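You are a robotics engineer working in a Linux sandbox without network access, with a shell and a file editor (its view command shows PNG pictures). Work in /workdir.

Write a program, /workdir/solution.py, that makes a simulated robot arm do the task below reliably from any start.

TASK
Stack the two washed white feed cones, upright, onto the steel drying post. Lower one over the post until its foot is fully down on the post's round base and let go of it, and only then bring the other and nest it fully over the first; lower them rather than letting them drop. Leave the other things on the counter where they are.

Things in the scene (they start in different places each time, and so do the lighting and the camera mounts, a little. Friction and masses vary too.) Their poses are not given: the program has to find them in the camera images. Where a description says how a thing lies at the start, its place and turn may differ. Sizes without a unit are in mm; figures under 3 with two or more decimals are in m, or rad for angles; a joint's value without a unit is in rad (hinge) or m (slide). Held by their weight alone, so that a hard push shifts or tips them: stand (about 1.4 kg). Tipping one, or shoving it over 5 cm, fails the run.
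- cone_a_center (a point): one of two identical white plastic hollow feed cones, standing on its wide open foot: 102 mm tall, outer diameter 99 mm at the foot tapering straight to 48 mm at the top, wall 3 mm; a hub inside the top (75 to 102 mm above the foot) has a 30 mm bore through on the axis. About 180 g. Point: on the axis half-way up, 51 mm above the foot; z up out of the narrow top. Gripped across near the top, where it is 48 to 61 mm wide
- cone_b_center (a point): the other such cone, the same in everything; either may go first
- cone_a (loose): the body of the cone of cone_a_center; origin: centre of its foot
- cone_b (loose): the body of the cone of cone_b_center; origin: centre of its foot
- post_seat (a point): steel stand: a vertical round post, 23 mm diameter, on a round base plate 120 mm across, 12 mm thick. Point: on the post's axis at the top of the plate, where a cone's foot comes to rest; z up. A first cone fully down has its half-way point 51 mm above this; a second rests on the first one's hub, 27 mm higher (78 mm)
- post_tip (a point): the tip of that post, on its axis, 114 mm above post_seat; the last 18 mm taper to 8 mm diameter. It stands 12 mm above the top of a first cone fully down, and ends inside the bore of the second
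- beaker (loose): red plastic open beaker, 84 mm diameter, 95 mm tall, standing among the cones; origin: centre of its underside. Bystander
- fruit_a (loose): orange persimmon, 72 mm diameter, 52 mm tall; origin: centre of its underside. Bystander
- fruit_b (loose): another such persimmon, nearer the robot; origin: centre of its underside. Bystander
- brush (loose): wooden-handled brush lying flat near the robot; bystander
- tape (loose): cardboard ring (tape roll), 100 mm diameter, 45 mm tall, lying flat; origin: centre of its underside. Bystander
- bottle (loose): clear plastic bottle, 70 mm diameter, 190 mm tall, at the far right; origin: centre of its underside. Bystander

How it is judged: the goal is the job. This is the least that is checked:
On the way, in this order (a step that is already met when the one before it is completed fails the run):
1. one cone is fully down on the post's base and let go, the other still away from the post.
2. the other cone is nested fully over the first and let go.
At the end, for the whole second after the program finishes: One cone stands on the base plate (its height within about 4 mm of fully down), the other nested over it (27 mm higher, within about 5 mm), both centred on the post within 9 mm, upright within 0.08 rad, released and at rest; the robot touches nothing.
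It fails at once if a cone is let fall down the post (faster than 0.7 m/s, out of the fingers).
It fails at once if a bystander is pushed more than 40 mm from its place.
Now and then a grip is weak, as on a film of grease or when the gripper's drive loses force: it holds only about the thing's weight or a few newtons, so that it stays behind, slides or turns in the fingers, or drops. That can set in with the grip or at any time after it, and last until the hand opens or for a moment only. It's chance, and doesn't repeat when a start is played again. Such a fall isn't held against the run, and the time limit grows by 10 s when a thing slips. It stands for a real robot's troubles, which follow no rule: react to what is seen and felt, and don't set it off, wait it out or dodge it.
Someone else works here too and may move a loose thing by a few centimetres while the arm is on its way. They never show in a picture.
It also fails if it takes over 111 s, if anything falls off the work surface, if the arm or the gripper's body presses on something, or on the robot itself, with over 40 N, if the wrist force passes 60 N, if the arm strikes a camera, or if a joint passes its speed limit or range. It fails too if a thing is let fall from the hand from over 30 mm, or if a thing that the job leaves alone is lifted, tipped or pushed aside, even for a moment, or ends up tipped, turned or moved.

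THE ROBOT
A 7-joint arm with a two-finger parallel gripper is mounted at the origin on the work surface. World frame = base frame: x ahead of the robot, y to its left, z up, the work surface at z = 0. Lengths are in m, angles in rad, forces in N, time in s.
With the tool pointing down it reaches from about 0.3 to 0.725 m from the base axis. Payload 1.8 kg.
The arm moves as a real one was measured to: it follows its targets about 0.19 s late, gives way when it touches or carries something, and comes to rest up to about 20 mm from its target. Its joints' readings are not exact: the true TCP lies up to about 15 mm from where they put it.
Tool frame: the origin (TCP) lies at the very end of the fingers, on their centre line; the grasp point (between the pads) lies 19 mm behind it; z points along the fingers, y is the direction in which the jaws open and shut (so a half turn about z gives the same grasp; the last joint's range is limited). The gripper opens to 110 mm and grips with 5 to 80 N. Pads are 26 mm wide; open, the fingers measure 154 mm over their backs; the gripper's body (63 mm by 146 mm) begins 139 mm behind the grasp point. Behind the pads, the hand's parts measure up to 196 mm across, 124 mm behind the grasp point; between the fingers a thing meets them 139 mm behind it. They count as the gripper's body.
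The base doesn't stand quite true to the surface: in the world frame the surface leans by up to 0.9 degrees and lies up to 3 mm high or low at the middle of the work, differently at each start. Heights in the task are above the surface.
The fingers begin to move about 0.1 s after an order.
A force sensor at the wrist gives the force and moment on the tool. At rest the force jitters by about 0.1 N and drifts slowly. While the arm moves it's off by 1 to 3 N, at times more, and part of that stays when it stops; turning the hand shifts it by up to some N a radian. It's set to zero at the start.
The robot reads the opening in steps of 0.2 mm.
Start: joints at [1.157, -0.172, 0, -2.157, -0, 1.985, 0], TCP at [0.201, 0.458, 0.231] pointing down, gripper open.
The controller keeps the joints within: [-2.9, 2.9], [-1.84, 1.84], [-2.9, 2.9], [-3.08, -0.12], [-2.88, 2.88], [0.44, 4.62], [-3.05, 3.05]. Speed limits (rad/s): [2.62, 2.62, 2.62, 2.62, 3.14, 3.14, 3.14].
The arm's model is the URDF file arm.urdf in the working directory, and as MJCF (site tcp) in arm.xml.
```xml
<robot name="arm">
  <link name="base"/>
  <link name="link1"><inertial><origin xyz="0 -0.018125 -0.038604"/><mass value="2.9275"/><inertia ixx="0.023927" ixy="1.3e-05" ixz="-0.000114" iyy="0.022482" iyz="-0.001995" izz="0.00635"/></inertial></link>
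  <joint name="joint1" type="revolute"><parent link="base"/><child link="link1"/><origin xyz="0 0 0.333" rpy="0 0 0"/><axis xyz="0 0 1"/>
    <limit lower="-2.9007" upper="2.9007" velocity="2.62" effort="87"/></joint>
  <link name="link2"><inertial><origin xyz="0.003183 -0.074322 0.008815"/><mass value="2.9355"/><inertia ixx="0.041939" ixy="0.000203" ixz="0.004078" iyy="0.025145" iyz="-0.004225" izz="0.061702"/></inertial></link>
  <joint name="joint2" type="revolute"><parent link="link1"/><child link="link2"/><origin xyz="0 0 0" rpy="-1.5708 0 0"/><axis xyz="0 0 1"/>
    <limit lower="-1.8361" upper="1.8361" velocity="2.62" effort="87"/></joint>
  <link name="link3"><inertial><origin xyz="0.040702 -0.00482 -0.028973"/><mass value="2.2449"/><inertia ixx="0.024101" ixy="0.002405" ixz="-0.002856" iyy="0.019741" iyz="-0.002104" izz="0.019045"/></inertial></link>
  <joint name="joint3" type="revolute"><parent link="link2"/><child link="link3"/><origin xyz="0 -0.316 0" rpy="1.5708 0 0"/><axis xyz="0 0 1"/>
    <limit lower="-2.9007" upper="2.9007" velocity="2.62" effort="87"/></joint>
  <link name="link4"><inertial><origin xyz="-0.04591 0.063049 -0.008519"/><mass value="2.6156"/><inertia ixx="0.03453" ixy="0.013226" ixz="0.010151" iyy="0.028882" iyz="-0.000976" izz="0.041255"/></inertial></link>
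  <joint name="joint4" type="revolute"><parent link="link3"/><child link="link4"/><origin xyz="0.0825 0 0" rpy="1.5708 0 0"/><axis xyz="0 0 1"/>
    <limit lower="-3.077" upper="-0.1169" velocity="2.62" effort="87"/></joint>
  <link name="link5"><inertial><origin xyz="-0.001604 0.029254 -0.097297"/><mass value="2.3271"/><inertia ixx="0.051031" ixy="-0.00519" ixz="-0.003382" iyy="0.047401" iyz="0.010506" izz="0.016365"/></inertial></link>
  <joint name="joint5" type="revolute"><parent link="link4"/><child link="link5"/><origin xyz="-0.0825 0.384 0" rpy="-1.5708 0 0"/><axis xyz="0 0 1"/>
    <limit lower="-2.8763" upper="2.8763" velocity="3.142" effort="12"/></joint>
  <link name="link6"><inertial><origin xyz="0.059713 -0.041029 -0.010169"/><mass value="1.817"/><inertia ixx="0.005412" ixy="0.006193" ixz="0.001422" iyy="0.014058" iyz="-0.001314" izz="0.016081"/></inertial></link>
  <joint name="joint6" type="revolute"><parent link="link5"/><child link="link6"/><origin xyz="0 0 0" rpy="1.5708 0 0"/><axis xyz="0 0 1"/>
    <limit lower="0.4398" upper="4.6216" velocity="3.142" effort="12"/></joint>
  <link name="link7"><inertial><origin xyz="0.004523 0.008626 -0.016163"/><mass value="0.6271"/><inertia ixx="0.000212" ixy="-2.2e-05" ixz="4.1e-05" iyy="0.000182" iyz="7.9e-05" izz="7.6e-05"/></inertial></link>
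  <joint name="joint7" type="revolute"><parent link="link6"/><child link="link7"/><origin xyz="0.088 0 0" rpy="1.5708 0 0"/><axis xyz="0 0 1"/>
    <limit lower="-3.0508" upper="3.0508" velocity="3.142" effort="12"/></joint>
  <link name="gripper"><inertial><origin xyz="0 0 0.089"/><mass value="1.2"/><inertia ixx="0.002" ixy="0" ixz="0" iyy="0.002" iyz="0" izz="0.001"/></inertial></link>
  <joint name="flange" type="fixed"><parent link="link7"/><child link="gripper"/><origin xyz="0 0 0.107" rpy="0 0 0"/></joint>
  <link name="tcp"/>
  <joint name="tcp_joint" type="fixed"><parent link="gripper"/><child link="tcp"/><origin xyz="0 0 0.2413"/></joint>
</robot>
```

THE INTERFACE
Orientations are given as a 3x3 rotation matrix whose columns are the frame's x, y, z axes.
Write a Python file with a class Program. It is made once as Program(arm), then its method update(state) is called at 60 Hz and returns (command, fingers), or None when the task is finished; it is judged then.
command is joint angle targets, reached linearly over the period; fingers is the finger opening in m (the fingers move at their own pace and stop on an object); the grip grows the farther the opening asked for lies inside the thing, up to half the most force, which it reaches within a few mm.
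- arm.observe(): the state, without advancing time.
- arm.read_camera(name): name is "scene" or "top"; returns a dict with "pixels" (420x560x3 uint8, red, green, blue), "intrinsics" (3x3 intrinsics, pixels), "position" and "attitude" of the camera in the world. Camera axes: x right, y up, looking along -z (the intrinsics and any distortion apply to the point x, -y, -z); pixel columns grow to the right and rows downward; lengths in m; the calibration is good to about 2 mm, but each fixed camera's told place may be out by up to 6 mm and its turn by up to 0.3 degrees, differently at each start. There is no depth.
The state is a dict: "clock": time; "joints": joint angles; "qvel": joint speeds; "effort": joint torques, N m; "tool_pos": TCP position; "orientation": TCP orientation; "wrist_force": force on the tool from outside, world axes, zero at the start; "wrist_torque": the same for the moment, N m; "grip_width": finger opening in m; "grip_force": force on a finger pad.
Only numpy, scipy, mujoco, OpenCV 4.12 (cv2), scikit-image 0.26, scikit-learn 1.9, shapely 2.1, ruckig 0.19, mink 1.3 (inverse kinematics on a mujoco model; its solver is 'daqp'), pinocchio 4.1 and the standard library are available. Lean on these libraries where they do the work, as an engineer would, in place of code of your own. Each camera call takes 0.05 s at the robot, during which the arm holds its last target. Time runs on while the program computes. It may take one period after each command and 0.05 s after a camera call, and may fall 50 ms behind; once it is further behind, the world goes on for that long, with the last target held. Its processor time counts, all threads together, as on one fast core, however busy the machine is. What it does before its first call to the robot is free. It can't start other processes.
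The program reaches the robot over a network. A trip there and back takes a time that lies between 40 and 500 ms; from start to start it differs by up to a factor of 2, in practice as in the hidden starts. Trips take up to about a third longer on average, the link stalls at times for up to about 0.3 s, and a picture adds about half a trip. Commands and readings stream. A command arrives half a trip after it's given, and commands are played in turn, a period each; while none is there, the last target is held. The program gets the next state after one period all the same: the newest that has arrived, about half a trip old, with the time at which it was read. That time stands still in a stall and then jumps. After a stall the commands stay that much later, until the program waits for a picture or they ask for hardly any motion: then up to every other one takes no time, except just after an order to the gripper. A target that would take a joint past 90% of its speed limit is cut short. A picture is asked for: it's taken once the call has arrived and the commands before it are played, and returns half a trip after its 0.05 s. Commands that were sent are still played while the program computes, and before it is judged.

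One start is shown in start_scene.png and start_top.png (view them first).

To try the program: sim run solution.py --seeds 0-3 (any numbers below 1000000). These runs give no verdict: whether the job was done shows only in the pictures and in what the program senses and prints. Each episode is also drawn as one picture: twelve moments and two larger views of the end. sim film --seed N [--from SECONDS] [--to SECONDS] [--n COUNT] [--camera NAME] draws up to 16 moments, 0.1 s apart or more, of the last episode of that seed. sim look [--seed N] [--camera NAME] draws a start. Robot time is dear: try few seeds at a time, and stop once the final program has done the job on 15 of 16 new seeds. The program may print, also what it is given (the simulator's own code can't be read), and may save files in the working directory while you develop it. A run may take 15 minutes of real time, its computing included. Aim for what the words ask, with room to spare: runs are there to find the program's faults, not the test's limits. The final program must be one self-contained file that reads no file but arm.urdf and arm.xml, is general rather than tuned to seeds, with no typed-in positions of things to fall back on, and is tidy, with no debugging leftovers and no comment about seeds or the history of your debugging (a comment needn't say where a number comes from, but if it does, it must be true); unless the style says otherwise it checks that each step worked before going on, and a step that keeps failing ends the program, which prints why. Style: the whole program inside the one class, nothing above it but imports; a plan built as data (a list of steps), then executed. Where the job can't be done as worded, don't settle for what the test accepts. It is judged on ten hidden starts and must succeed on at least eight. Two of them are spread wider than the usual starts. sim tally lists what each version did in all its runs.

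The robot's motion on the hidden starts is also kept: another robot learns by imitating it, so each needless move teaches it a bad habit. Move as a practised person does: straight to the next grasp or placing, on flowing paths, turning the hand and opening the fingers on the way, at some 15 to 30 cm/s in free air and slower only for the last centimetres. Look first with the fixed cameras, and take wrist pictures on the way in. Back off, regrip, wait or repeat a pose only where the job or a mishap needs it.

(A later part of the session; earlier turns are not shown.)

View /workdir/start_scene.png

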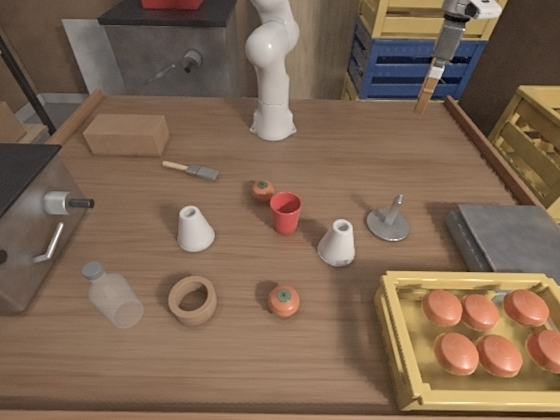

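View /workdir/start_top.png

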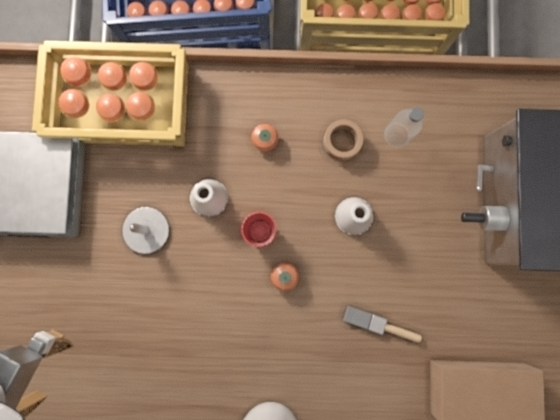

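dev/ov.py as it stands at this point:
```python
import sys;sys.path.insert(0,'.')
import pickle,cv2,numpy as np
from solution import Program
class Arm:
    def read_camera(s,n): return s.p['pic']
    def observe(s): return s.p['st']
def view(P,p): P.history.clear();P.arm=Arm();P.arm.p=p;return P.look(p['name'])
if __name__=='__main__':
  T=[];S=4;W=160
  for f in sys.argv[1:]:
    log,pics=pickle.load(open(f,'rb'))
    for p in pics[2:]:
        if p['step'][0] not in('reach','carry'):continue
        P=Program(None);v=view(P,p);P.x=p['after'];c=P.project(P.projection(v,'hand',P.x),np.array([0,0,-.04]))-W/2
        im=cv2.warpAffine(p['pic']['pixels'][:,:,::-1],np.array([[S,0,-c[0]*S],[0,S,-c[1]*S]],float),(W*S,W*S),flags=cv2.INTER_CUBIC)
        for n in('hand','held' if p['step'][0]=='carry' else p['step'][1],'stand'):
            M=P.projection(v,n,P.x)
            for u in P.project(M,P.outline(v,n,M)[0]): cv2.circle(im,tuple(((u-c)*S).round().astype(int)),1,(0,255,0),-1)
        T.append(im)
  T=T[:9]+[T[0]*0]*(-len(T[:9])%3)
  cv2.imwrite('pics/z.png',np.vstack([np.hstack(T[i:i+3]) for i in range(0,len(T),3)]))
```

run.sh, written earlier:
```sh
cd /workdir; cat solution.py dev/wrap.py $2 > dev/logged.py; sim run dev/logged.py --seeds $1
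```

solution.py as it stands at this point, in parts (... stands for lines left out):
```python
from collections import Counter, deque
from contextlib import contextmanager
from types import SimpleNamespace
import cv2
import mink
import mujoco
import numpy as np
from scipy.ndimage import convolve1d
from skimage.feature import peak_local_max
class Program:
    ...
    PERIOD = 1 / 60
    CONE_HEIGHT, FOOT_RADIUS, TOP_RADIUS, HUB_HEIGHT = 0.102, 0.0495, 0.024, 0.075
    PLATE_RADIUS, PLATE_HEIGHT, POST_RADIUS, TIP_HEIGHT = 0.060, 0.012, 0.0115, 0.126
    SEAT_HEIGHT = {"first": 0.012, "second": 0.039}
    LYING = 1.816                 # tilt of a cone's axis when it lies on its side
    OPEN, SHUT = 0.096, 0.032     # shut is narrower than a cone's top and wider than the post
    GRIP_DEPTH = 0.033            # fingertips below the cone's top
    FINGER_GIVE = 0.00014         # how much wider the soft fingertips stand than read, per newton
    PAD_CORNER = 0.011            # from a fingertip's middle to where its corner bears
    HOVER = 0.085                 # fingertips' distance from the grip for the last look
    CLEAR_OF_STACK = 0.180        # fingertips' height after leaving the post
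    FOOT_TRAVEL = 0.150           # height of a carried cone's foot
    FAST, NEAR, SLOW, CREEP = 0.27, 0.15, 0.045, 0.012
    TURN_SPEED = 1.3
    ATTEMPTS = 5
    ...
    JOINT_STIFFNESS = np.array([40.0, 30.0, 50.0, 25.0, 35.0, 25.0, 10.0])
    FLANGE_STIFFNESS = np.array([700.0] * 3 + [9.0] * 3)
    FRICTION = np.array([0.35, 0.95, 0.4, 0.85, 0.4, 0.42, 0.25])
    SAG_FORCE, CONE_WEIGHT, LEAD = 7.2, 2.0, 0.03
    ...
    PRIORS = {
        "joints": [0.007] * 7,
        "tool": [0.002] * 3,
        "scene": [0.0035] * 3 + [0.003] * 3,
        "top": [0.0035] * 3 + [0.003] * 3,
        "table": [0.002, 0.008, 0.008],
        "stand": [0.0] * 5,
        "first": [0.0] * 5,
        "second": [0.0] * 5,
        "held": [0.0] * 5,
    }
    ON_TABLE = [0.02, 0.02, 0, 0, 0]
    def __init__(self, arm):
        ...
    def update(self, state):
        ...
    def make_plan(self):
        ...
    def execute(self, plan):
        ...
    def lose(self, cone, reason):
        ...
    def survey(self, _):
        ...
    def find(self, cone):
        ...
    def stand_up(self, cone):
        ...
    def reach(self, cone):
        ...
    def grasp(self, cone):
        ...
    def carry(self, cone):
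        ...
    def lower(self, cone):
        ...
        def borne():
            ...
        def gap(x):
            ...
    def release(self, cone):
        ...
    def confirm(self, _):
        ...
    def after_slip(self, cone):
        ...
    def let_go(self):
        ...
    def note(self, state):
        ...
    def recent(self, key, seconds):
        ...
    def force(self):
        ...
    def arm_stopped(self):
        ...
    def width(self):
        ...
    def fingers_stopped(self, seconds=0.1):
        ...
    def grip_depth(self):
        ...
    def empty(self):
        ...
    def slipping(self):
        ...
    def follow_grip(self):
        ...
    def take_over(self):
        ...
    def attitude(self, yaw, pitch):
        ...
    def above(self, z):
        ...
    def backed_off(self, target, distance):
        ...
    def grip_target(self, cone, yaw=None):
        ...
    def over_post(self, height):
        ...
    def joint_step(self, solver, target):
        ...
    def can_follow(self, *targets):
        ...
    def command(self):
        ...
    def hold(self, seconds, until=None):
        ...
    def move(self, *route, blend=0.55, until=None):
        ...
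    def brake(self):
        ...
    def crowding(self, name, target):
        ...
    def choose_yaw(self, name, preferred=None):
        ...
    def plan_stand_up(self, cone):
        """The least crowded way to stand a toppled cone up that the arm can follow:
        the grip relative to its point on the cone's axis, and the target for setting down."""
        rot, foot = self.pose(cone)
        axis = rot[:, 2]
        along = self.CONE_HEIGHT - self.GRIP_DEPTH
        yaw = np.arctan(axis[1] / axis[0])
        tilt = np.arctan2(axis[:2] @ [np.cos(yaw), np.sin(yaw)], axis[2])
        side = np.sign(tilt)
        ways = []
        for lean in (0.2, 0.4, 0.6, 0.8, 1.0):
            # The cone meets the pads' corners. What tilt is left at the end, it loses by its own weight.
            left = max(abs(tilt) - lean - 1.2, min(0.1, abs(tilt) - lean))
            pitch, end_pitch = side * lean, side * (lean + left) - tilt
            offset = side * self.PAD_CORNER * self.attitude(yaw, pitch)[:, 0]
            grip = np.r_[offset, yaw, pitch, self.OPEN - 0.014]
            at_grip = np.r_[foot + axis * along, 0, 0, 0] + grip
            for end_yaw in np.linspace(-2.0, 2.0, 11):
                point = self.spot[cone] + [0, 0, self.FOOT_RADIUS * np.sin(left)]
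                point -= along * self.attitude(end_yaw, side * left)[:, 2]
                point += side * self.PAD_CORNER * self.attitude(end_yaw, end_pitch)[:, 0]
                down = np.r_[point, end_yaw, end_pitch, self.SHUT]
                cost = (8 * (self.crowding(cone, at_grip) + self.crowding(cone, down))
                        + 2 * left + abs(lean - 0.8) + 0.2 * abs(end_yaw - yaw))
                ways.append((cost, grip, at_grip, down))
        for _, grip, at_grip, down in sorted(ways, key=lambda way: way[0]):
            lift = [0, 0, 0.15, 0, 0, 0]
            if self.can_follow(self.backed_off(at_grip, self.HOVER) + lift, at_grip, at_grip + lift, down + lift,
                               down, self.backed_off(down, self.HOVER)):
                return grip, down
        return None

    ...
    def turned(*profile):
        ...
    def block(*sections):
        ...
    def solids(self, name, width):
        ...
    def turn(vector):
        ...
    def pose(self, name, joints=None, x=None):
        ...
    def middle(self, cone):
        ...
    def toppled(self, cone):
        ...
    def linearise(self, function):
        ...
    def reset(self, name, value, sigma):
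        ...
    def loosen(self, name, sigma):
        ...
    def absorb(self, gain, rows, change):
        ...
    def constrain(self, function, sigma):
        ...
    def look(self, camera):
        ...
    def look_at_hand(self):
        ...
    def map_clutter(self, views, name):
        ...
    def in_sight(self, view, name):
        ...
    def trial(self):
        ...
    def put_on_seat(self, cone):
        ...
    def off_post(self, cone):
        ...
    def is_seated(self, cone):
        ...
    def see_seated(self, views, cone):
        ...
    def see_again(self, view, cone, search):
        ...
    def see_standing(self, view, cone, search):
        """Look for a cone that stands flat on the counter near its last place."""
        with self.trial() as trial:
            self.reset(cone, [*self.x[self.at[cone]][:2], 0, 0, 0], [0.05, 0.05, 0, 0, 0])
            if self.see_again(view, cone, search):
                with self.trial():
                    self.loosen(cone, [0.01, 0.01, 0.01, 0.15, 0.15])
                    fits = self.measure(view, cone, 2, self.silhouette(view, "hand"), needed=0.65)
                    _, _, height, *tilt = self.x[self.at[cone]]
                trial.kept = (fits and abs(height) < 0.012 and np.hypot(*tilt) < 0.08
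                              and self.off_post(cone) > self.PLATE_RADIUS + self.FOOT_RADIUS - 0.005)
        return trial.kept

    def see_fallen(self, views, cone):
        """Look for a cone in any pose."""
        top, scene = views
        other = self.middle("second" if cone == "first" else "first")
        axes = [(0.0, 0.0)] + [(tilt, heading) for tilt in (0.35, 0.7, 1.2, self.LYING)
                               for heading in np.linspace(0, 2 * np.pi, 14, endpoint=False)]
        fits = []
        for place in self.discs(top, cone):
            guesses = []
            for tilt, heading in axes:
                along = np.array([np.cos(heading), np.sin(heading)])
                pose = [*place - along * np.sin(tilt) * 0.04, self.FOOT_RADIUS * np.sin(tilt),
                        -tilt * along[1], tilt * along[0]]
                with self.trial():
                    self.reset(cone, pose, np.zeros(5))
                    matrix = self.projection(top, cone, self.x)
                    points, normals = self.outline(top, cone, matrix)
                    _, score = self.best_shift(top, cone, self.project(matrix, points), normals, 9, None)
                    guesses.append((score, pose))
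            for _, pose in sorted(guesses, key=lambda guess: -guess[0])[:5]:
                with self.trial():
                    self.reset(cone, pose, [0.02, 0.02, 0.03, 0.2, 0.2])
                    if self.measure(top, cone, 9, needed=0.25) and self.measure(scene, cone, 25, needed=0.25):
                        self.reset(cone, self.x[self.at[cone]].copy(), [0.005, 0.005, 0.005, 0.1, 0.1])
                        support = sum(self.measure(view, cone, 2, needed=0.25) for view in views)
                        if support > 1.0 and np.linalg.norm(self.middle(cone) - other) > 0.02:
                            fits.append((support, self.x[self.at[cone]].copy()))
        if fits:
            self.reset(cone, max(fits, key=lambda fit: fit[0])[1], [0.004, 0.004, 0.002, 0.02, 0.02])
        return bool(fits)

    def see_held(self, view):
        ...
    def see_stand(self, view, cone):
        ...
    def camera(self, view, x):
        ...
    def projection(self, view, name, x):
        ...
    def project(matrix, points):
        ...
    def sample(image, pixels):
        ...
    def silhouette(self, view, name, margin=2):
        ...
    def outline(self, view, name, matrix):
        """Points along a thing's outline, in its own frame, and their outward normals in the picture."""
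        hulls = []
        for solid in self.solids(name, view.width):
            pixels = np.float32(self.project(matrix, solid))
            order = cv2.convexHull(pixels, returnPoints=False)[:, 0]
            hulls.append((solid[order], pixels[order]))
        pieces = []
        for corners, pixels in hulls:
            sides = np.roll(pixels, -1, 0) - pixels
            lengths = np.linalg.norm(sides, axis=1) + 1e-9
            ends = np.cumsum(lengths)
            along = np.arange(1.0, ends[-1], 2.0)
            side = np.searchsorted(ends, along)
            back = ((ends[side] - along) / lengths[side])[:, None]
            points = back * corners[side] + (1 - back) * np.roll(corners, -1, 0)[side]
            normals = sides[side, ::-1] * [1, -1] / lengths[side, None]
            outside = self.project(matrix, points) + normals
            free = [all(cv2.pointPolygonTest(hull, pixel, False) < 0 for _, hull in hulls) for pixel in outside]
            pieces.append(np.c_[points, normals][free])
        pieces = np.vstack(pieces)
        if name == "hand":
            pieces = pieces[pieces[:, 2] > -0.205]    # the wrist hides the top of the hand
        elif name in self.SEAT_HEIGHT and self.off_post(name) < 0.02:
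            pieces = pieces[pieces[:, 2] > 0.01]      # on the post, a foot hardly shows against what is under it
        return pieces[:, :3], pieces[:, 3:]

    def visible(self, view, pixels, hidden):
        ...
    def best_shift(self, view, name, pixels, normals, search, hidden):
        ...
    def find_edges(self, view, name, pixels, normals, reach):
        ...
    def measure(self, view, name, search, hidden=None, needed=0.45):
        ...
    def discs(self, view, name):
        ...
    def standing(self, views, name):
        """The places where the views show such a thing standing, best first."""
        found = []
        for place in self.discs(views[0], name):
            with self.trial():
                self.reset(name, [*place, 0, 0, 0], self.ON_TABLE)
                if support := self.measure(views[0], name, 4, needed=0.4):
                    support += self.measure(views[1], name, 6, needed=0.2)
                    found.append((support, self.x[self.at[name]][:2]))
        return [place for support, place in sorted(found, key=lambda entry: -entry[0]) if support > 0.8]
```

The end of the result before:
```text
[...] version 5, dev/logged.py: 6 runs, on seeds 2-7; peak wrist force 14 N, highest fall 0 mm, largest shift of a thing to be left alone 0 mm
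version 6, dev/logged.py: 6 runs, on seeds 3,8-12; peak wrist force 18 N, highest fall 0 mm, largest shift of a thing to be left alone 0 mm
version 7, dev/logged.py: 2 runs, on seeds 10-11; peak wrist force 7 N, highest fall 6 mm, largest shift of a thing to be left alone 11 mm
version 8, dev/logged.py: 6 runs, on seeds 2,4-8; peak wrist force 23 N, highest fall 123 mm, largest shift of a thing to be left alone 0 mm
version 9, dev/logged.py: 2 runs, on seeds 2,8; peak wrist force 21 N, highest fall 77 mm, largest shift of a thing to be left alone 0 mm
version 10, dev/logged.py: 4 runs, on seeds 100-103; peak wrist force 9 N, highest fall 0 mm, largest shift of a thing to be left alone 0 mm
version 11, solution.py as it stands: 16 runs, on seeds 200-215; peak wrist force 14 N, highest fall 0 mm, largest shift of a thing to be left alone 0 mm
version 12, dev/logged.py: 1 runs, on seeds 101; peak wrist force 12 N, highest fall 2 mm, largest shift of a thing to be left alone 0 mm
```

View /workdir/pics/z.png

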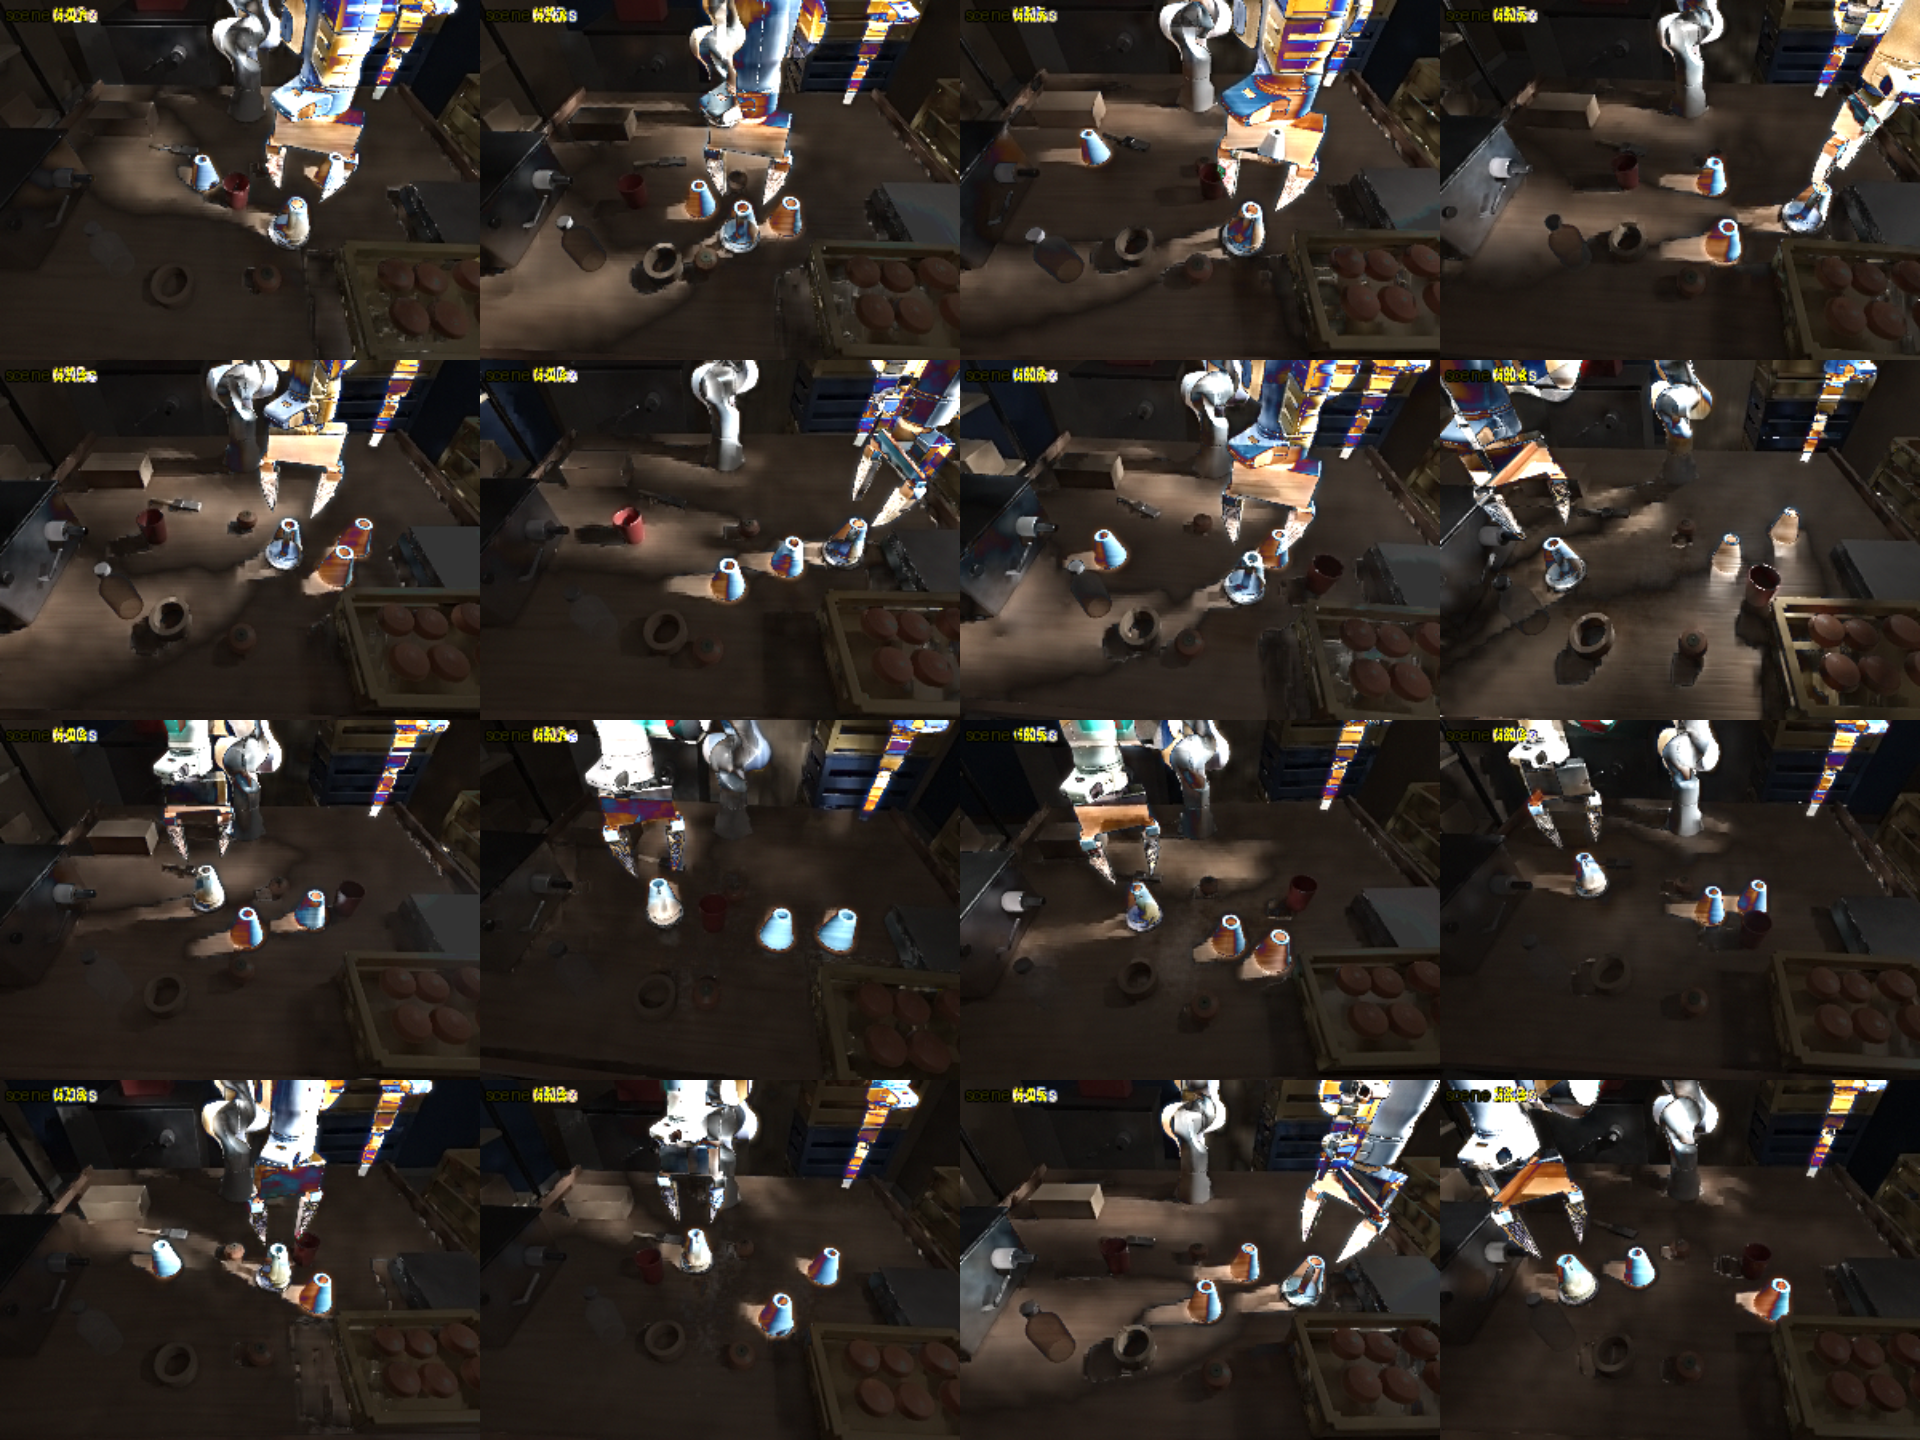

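```bash
cd /workdir; python - <<'E'
s=open('solution.py').read()
a='''        elif name in self.SEAT_HEIGHT and self.off_post(name) < 0.02:
'''
assert a in s
s=s.replace(a,'''        elif view.name == "scene" and name in self.SEAT_HEIGHT and self.off_post(name) < 0.02 and not self.toppled(name):
'''.replace('''view.name == "scene" and name in self.SEAT_HEIGHT and self.off_post(name) < 0.02 and not self.toppled(name):''','''(view.name == "scene" and name in self.SEAT_HEIGHT
              and self.off_post(name) < 0.02 and not self.toppled(name)):'''))
open('solution.py','w').write(s)
E
cat > dev/fuzz.py <<'E'
import sys;sys.path[:0]=['.','dev']
import pickle,glob,numpy as np,time
from solution import Program
from ov import view
from multiprocessing import Pool
np.set_printoptions(precision=0,suppress=True,linewidth=200)
def go(f):
    log,pics=pickle.load(open(f,'rb'));out=[]
    pairs=[(0,1,'first',2)]+[(i,i-1,p['step'][1],i) for i,p in enumerate(pics) if i>1 and p['name']=='top']
    for a,b,c,k in pairs:
        P=Program(None);V=[view(P,pics[a]),view(P,pics[b])];P.take_over();P.x=pics[k]['x'].copy();P.cov=pics[k]['cov'].copy()
        if '19317' in f and a: c='second';P.put_on_seat('first')
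        p0=P.pose(c)[1];P.spot[c]=pics[2]['x'][P.at[c]][:3];P.see_stand(V[1],c);se=P.see_seated(V,c);ok=se or P.see_fallen(V,c);P.map_clutter(V,c)
        r=f'{f[9:14]} {a} {c} seated={se} ok={ok} {(P.pose(c)[1]-p0)*1e3} {P.x[P.at[c]][2:]*1e3}'
        if P.toppled(c): t=time.time();r+=f' plan {P.plan_stand_up(c) is not None} {time.time()-t:.1f}s'
        out.append(r)
    rng=np.random.default_rng(len(log));n=0;T=0
    P=Program(None);V=[view(P,p) for p in pics[:2]];P.take_over();P.x=pics[2]['x'].copy();P.cov=pics[2]['cov'].copy();P.spot['first']=P.pose('first')[1];P.map_clutter(V,'first')
    for i in range(5):
        h=rng.uniform(0,6.28);pl=P.spot['first'][:2]*.5+P.pose('stand')[1][:2]*.5+rng.normal(0,.03,2);P.reset('first',[*pl,.048,1.816*np.cos(h),1.816*np.sin(h)],[.003]*5)
        t=time.time();n+=P.plan_stand_up('first') is not None;T=max(T,time.time()-t)
        P.reset('first',[*(P.pose('stand')[1][:2]+rng.normal(0,.008,2)),.05,*rng.normal(0,.8,2)],[.003]*5);[P.measure(v,'first',5) for v in V];P.see_standing(V[1],'first',45)
    return '\n'.join(out)+f'  plans {n}/5 {T:.1f}s'
with Pool(4) as p: print('\n'.join(p.map(go,sorted(glob.glob('data/run*'))[8:])))
E
OMP_NUM_THREADS=1 python dev/fuzz.py
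```

```text
18508 0 first seated=False ok=True [ 0. -1.  3.] [ 3. -9. 54.]  plans 5/5 0.5s
18509 0 first seated=False ok=True [ 0. -0.  0.] [ 0. -5. -4.]  plans 5/5 2.2s
18514 0 first seated=False ok=True [-0. -0. -0.] [-0. -2. -1.]  plans 5/5 0.6s
18520 0 first seated=False ok=True [ 0. -0. -0.] [ -0.  -5. -13.]  plans 5/5 2.4s
18632 0 first seated=False ok=True [-0. -0. -1.] [ -1.  -9. -21.]  plans 5/5 1.0s
18659 0 first seated=False ok=True [-0. -1.  5.] [  4. -36. 130.]  plans 5/5 1.0s
19071 0 first seated=False ok=True [-0. -0. -1.] [ -1.  -8. -13.]
19071 5 first seated=False ok=True [ 2. -8. 48.] [   48. -1585.  -916.] plan True 0.7s  plans 5/5 1.3s
19079 0 first seated=False ok=True [ 0. -0.  0.] [ 0. -7.  4.]
19079 5 first seated=False ok=True [  5. -17.  50.] [   50. -1763.  -467.] plan True 0.3s  plans 5/5 0.7s
19192 0 first seated=False ok=True [  4.   2. -11.] [ -11.  -44. -321.]  plans 4/5 1.0s
19203 0 first seated=False ok=True [-0. -0.  2.] [ 3. -2. 39.]  plans 5/5 1.1s
19229 0 first seated=False ok=True [-0. -1.  2.] [ 3. -7.  9.]
19229 7 second seated=False ok=True [-99. -65.  -2.] [ -2.  -0. -33.]  plans 5/5 0.5s
19253 0 first seated=False ok=True [-0.  0. -2.] [ -2.   5. -20.]  plans 5/5 0.7s
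19296 0 first seated=False ok=True [-0.  0.  0.] [0. 1. 2.]  plans 5/5 0.7s
19317 0 first seated=False ok=True [ 0. -0.  0.] [ 0. -0. -3.]
19317 13 second seated=True ok=True [36. -8. 38.] [38. -2. -3.]  plans 1/5 1.2s
19655 0 first seated=False ok=True [ 0. -0.  0.] [ 0.  1. -1.]  plans 2/5 2.5s
19680 0 first seated=False ok=True [-0.  0.  0.] [ 0. -1.  3.]  plans 5/5 0.6s
19767 0 first seated=False ok=True [-0. -0. -1.] [ -1.   6. -27.]  plans 5/5 0.6s
19785 0 first seated=False ok=True [-0. -0. -0.] [ 0. -3.  4.]  plans 5/5 1.1s
19803 0 first seated=False ok=True [-0.  0.  3.] [ 3. -6. 56.]  plans 5/5 0.6s
19812 0 first seated=False ok=True [-0.  0.  0.] [ 0.  1. 14.]  plans 5/5 0.5s
```

```bash
cd /workdir; python - <<'E'
s=open('solution.py').read()
a=s.index("            for _, pose in sorted(guesses"); b=s.index("        if fits:\n")
s=s[:a]+'''            with self.trial():
                self.reset(cone, [*place, 0, 0, 0], self.ON_TABLE)
                consider(self.measure(top, cone, 4) + self.measure(scene, cone, 6), favour=0.15)
            for _, pose in sorted(guesses, key=lambda guess: -guess[0])[:5]:
                with self.trial():
                    self.reset(cone, pose, [0.02, 0.02, 0.03, 0.2, 0.2])
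                    if self.measure(top, cone, 9, needed=0.25) and self.measure(scene, cone, 25, needed=0.25):
                        self.reset(cone, self.x[self.at[cone]].copy(), [0.005, 0.005, 0.005, 0.1, 0.1])
                        consider(sum(self.measure(view, cone, 2, needed=0.25) for view in views))
'''+s[b:]
a='''        fits = []
        for place in self.discs'''
assert a in s
s=s.replace(a,'''        fits = []

        def consider(support, favour=0.0):
            pose = self.x[self.at[cone]].copy()
            lowest = pose[2] - self.FOOT_RADIUS * np.sin(np.hypot(*pose[3:]))
            if support > 1.0 and lowest > -0.008 and np.linalg.norm(self.middle(cone) - other) > 0.02:
                fits.append((support + favour, pose))

        for place in self.discs''').replace('"""Look for a cone in any pose."""','"""Look for a cone in any pose, favouring one that stands flat."""')
open('solution.py','w').write(s)
E
sed -i "s/n+=P.plan_stand_up('first') is not None;/k=P.plan_stand_up('first') is not None;n+=k;k or print(f,pl*1e3,P.pose('first')[0][:,2]*100);/" dev/fuzz.py; OMP_NUM_THREADS=1 python dev/fuzz.py
```

```text
18508 0 first seated=False ok=True [-0. -0.  0.] [0. 0. 0.]  plans 5/5 1.1s
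18509 0 first seated=False ok=True [ 0. -0. -0.] [0. 0. 0.]  plans 5/5 0.9s
18514 0 first seated=False ok=True [-0. -0. -0.] [0. 0. 0.]  plans 5/5 0.8s
18520 0 first seated=False ok=True [-0.  0. -0.] [0. 0. 0.]  plans 5/5 1.0s
18632 0 first seated=False ok=True [-0. -0. -0.] [0. 0. 0.]  plans 5/5 0.9s
18659 0 first seated=False ok=True [ 0. -0.  0.] [0. 0. 0.]  plans 5/5 0.8s
19071 0 first seated=False ok=True [-0. -0. -0.] [0. 0. 0.]
19071 5 first seated=False ok=True [ 2. -8. 48.] [   48. -1585.  -916.] plan True 0.6s  plans 5/5 1.4s
19079 0 first seated=False ok=True [0. 0. 0.] [0. 0. 0.]
19079 5 first seated=False ok=True [  5. -17.  50.] [   50. -1763.  -467.] plan True 0.5s  plans 5/5 1.5s
19192 0 first seated=False ok=True [-0.  0. -0.] [0. 0. 0.]  plans 4/5 4.2s
19203 0 first seated=False ok=True [-0.  0. -0.] [0. 0. 0.]  plans 5/5 0.8s
19229 0 first seated=False ok=True [-0.  0. -0.] [0. 0. 0.]
19229 7 second seated=False ok=True [-99. -65.   0.] [0. 0. 0.]  plans 5/5 1.0s
19253 0 first seated=False ok=True [0. 0. 0.] [0. 0. 0.]  plans 5/5 0.6s
19296 0 first seated=False ok=True [-0.  0. -0.] [0. 0. 0.]  plans 5/5 1.6s
19317 0 first seated=False ok=True [ 0. -0.  0.] [0. 0. 0.]
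19317 13 second seated=True ok=True [36. -8. 38.] [38. -2. -3.]  plans 1/5 1.0s
19655 0 first seated=False ok=True [-0. -0.  0.] [0. 0. 0.]  plans 2/5 1.0s
19680 0 first seated=False ok=True [-0.  0. -0.] [0. 0. 0.]  plans 5/5 1.1s
19767 0 first seated=False ok=True [-0. -0. -0.] [0. 0. 0.]  plans 5/5 0.7s
19785 0 first seated=False ok=True [-0. -0. -0.] [0. 0. 0.]  plans 5/5 0.9s
19803 0 first seated=False ok=True [-0. -0. -0.] [0. 0. 0.]  plans 5/5 0.6s
19812 0 first seated=False ok=True [-0.  0.  0.] [0. 0. 0.]  plans 5/5 0.6s
```

```bash
cd /workdir; cat > dev/t5.py <<'E'
import sys;sys.path[:0]=['.','dev']
import pickle,numpy as np,mink
from solution import Program
from ov import view
np.set_printoptions(precision=2,suppress=True,linewidth=200)
log,pics=pickle.load(open('data/run_19655_23356.pkl','rb'))
P=Program(None);V=[view(P,p) for p in pics[:2]];P.take_over();P.x=pics[2]['x'].copy();P.spot['first']=P.pose('first')[1];P.map_clutter(V,'first')
for pl in([.6,.06],[.5,.2],[.66,0],[.4,-.2]):
  o=[]
  for h in np.linspace(0,6.28,12,endpoint=False):
    P.reset('first',[*pl,.048,-1.816*np.sin(h),1.816*np.cos(h)],[.003]*5);w=P.plan_stand_up('first');o.append(None if w is None else round(float(abs(w[0][4])),1))
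  print(pl,o)
E
OMP_NUM_THREADS=1 python dev/t5.py
```

```text
[0.6, 0.06] [None, None, 0.2, 0.6, 0.6, 1.0, 0.4, 0.6, 0.6, 0.6, 0.4, 0.2]
[0.5, 0.2] [0.2, 0.2, 0.4, 0.6, 1.0, 1.0, 0.2, 0.2, 1.0, 0.8, 1.0, 0.2]
[0.66, 0] [None, None, None, 0.4, 0.8, 1.0, 0.6, 1.0, 0.4, 0.8, None, None]
[0.4, -0.2] [0.6, 0.8, 0.8, 1.0, None, None, None, 0.8, 1.0, 0.8, 0.6, 0.4]
```

```bash
cd /workdir; python - <<'E'
s=open('solution.py').read()
def rep(a,b):
    global s
    assert s.count(a)==1,a
    s=s.replace(a,b)
rep("for lean in (0.2, 0.4,","for lean in (0.0, 0.2, 0.4,")
rep("abs(tilt) - lean - 1.2,","abs(tilt) - lean - 1.3,")
rep("""            if self.can_follow(self.backed_off(at_grip, self.HOVER) + lift, at_grip, at_grip + lift, down + lift,
                               down, self.backed_off(down, self.HOVER)):""","""            if self.can_follow(self.backed_off(at_grip + lift, self.HOVER / 2), at_grip, at_grip + lift, down + lift,
                               down, self.backed_off(down, self.HOVER)):""")
open('solution.py','w').write(s)
E
OMP_NUM_THREADS=1 python dev/t5.py; bash dev/run.sh 11,101 dev/topple.py | grep -v grasp | cut -c1-170; sim tally | tail -2
```

```text
[0.6, 0.06] [0.2, 0.2, 0.4, 0.6, 0.6, 1.0, 0.4, 0.8, 0.6, 0.6, 0.4, 0.0]
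[0.5, 0.2] [0.4, 0.2, 0.4, 0.6, 1.0, 1.0, 0.4, 0.2, 1.0, 0.8, 1.0, 0.4]
[0.66, 0] [0.0, 0.0, 0.2, 0.4, 0.8, 1.0, 0.6, 1.0, 0.6, 0.8, 0.2, 0.0]
[0.4, -0.2] [0.0, 0.8, 0.8, 0.4, 0.0, 0.0, 0.0, 0.8, 1.0, 0.8, 0.2, 0.6]
seed 11: stopped at 24.29 s: the program stopped with an error, or used up its computing time (24.29 s, 2.95 s of it while the program computed)
  peaks (forces smoothed over 0.04 s; joint_speed as a share of its limit): {'wrist_N': 7.93, 'joint_speed': 0.73}
  printed:
    Traceback (most recent call last):
      File "/workdir/dev/logged.py", line 954, in update
        r=super().update(st)
      File "/workdir/dev/logged.py", line 97, in update
        return next(self.script, None)
      File "/workdir/dev/logged.py", line 118, in execute
        trouble = yield from getattr(self, action)(cone)
                  ^^^^^^^^^^^^^^^^^^^^^^^^^^^^^^^^^^^^^^
      File "/workdir/dev/logged.py", line 935, in g
        s.step=(n,c); s.t0=s.state['clock']; r=yield from f(c,*a); st=s.state
                                               ^^^^^^^^^^^^^^^^^^
      File "/workdir/dev/logged.py", line 167, in find
        if not (self.see_seated(views, cone) or self.see_fallen(views, cone)):
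                                                ~~~~~~~~~~~~~~~^^^^^^^^^^^^^
      File "/workdir/dev/logged.py", line 741, in see_fallen
        if self.measure(top, cone, 9, needed=0.25) and self.measure(scene, cone, 25, needed=0.25):
                                                       ~~~~~~~~~~~~^^^^^^^^^^^^^^^^^^^^^^^^^^^^^^
      File "/workdir/dev/logged.py", line 949, in measure
        p0=s.pose(n,v.joints)[1]; r=super().measure(v,n,*a,**k)
                                    ~~~~~~~~~~~~~~~^^^^^^^^^^^^
      File "/workdir/dev/logged.py", line 870, in measure
        shift, _ = self.best_shift(view, name, self.project(matrix, points), normals, search, hidden)
                   ~~~~~~~~~~~~~~~^^^^^^^^^^^^^^^^^^^^^^^^^^^^^^^^^^^^^^^^^^^^^^^^^^^^^^^^^^^^^^^^^^^
      File "/workdir/dev/logged.py", line 837, in best_shift
        xx, xy, yy = (self.sample(image, at) for image in view.edges)
        ^^^^^^^^^^
      File "/workdir/dev/logged.py", line 837, in <genexpr>
        xx, xy, yy = (self.sample(image, at) for image in view.edges)
                      ~~~~~~~~~~~^^^^^^^^^^^
      File "/workdir/dev/logged.py", line 789, in sample
        pixels = np.float32(pixels).reshape(len(pixels), -1, 2)
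    ValueError: cannot reshape array of size 0 into shape (0,newaxis,2)
    stand [ 483.8 -317.7] cones [538.8   5.7] [476.9 239.5]
    [0.7] survey None err [-7.1 -6.4 -4.7] off [-7.1 -6.4 -4.7] yaw 1.16 w 110.4 gf 0 Fz -0.0
    topple -0.21100287777498372 -0.95
    [11.9] carry first err [35.4  5.3 -9.2] off [ 0.2 -3.8  2.2] yaw -0.21 w 95.9 gf 0 Fz -0.0 held [-0.5  0.  31.5  0.  -0.1]
    'carry' failed: test.
    [16.9] find first err [ 2.6 -8.  -6.5] off [-3.3  2.5  1.8] yaw 1.16 w 110.4 gf 0 Fz 0.1 pose [  548.6   -17.7    49.1  -336.1 -1815.4] pitch 0.00
    'stand_up' failed: the toppled first cone is out of reach.
    [20.8] find first err [ 2.8 -5.9 -3.6] off [-2.8  2.1 -0.9] yaw 1.16 w 110.4 gf 0 Fz -0.1 pose [  548.6   -17.7    49.2  -337.1 -1812.5] pitch 0.00
    'stand_up' failed: the toppled first cone is out of reach.
seed 101: ran (59.7 s, 1.66 s of it while the program computed)
  peaks (forces smoothed over 0.04 s; joint_speed as a share of its limit): {'wrist_N': 8.34, 'joint_speed': 0.57}
  printed:
    stand [ 361.  -306.1] cones [ 628.6 -108.6] [548.9 190.7]
    [0.9] survey None err [-3.3 -4.8 -4.6] off [-3.3 -4.8 -4.6] yaw 1.16 w 110.4 gf 0 Fz 0.1
    topple 1.165144699817965 -0.95
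    [12.9] carry first err [ 11.7  23.8 -22.2] off [-1.1 11.4 -2.7] yaw 1.17 w 95.9 gf 0 Fz 1.2 held [-1.4  0.  31.6  0.  -0.4]
    'carry' failed: test.
    [19.2] find first err [-0.4 -0.4 -0.1] off [-7.6 -2.8 -6.9] yaw 1.16 w 110.4 gf 0 Fz 0.1 pose [ 633.1 -110.6   48.4 1612.7 -842.8] pitch 0.00
    [34.7] stand_up first err [ -2.1   1.4 -31.5] off [-6.   4.2 -6.3] yaw 1.20 w 95.9 gf 0 Fz -0.9 pose [ 626.9 -107.9    0.     0.     0. ] pitch 0.92
          hand 0.00 [0. 0. 0.]
    [41.6] carry first err [-2.1 -1.3  0.7] off [-1.2  9.2 -5.3] yaw 0.48 w 59.5 gf 39 Fz -1.7 held [ -0.4   0.1  34.3 -14.1   3.7]
    [43.8] lower first err [-1.8 -2.2 11.3] off [-2.8  9.7 -5. ] yaw 0.48 w 59.5 gf 39 Fz 3.9 foot [-1.8 -2.7 11.5]
    [53.8] carry second err [-3.3 -0.4  0.3] off [-1.  10.6 -5.7] yaw 0.48 w 58.6 gf 39 Fz -1.5 held [-0.2  0.3 32.8 -5.   5.8]
    [55.7] lower second err [-1.1 -2.8 11.5] off [-2.2 10.9 -5.5] yaw 0.48 w 58.6 gf 39 Fz 2.9 foot [-1.7 -2.6 38.7]
    Both cones are on the post.
    data/run_21025_11530.pkl
seed 11 drawn, picture: /workdir/pics/film_64_11.png
seed 101 drawn, picture: /workdir/pics/film_64_101.png
2 run
version 13, dev/logged.py: 2 runs, on seeds 11,101; peak wrist force 8 N, highest fall 2 mm, largest shift of a thing to be left alone 7 mm
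The program as it stands hasn't run.
```

View /workdir/pics/film_64_11.png

```bash
cd /workdir; cat > dev/t6.py <<'E'
import sys;sys.path[:0]=['.','dev']
import pickle,numpy as np
from solution import Program
np.set_printoptions(precision=2,suppress=True,linewidth=200)
log,pics=pickle.load(open('data/run_21025_11530.pkl','rb'))
for l in log[::150]: print(l['step'],l['st']['joints'],l['target'][3:5])
P=Program(None);P.note(pics[0]['st']);P.take_over()
for t in([.539,.006,.18,.08,0,.1],[.539,.006,.18,-.21,-.95,.1],[.539,.006,.083,-.21,-.95,.1],[.46,.02,.14,-.21,-.95,.1],P.home):
    for _ in P.move((np.array(t),.2)):pass
    print(P.solver.q)
E
python dev/t6.py
```

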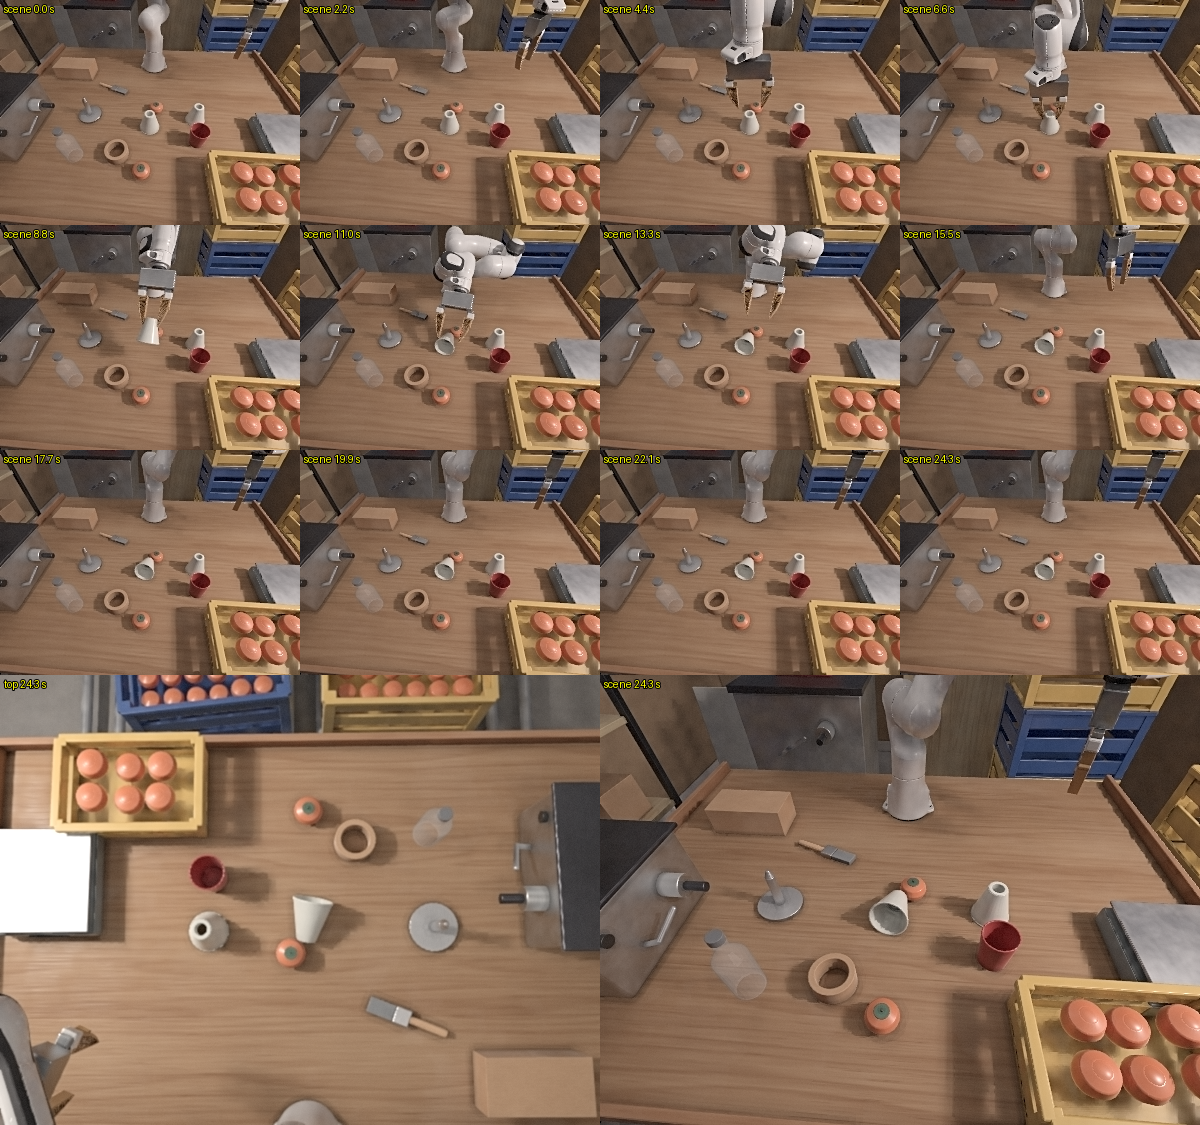

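```text
('reach', 'first') [ 1.16 -0.17 -0.   -2.16  0.    1.98 -0.  ] [1.16 0.  ]
('reach', 'first') [ 0.19 -0.2  -0.01 -2.31 -0.    2.13 -0.46] [0.49 0.  ]
('grasp', 'first') [-0.17  0.38 -0.01 -1.85  0.    2.26 -0.54] [0.37 0.  ]
('carry', 'first') [-0.31  0.11 -0.01 -2.03  0.39  2.32 -1.21] [ 1.16 -0.95]
('carry', 'first') [-0.59  0.55 -0.01 -1.81  0.99  1.91 -2.35] [ 1.17 -0.95]
('find', 'first') [-0.73  0.46 -0.01 -1.69  0.88  1.7  -2.25] [ 1.16 -0.92]
('find', 'first') [ 0.65 -0.69  0.01 -2.71  0.16  2.27 -0.6 ] [ 1.16 -0.08]
('reach', 'first') [ 0.49 -0.72 -0.02 -2.73  0.19  2.23 -0.77] [ 1.12 -0.41]
('grasp', 'first') [-0.75  0.51 -0.01 -1.8   0.8   1.92 -2.3 ] [ 1.09 -0.8 ]
('grasp', 'first') [-0.64  0.54 -0.01 -1.84  0.89  2.03 -2.31] [ 1.09 -0.8 ]
('grasp', 'first') [ 0.15  0.53  0.   -1.35 -0.65  1.49 -0.98] [1.2  0.92]
('grasp', 'first') [ 0.19  0.84  0.   -1.28 -0.74  1.55 -0.8 ] [1.2  0.92]
('reach', 'first') [ 0.28  0.93  0.   -0.88 -0.73  1.27 -0.94] [0.82 0.5 ]
('grasp', 'first') [-0.17  0.38 -0.   -1.87 -0.02  2.26 -0.53] [0.36 0.  ]
('carry', 'first') [-0.57 -0.18 -0.01 -2.19 -0.02  2.02 -1.03] [0.48 0.  ]
('release', 'first') [-0.71 -0.06 -0.01 -2.45 -0.02  2.42 -1.2 ] [0.48 0.  ]
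('reach', 'second') [-0.35 -0.27 -0.   -2.43 -0.01  2.17 -0.6 ] [0.04 0.  ]
('grasp', 'second') [ 0.33  0.21 -0.01 -2.08 -0.01  2.31  0.61] [-0.28  0.  ]
('carry', 'second') [ 0.1  -0.16 -0.01 -2.16 -0.01  2.01  0.21] [0.11 0.  ]
('lower', 'second') [-0.71 -0.19 -0.01 -2.37 -0.01  2.2  -1.2 ] [0.48 0.  ]
('confirm', None) [-0.71 -0.18 -0.01 -2.36 -0.01  2.21 -1.2 ] [0.48 0.  ]
[ 0.01 -0.02 -0.   -2.11 -0.    2.1  -0.07]
[-0.88 -0.55  0.88 -2.98 -0.5   3.54  0.85]
[-1.51 -1.78  1.63 -2.86 -0.65  4.38  2.07]
[-1.33 -1.78  1.34 -3.02 -1.    4.41  2.12]
[-1.13 -0.7   1.79 -1.57 -2.45  4.56  2.6 ]
```

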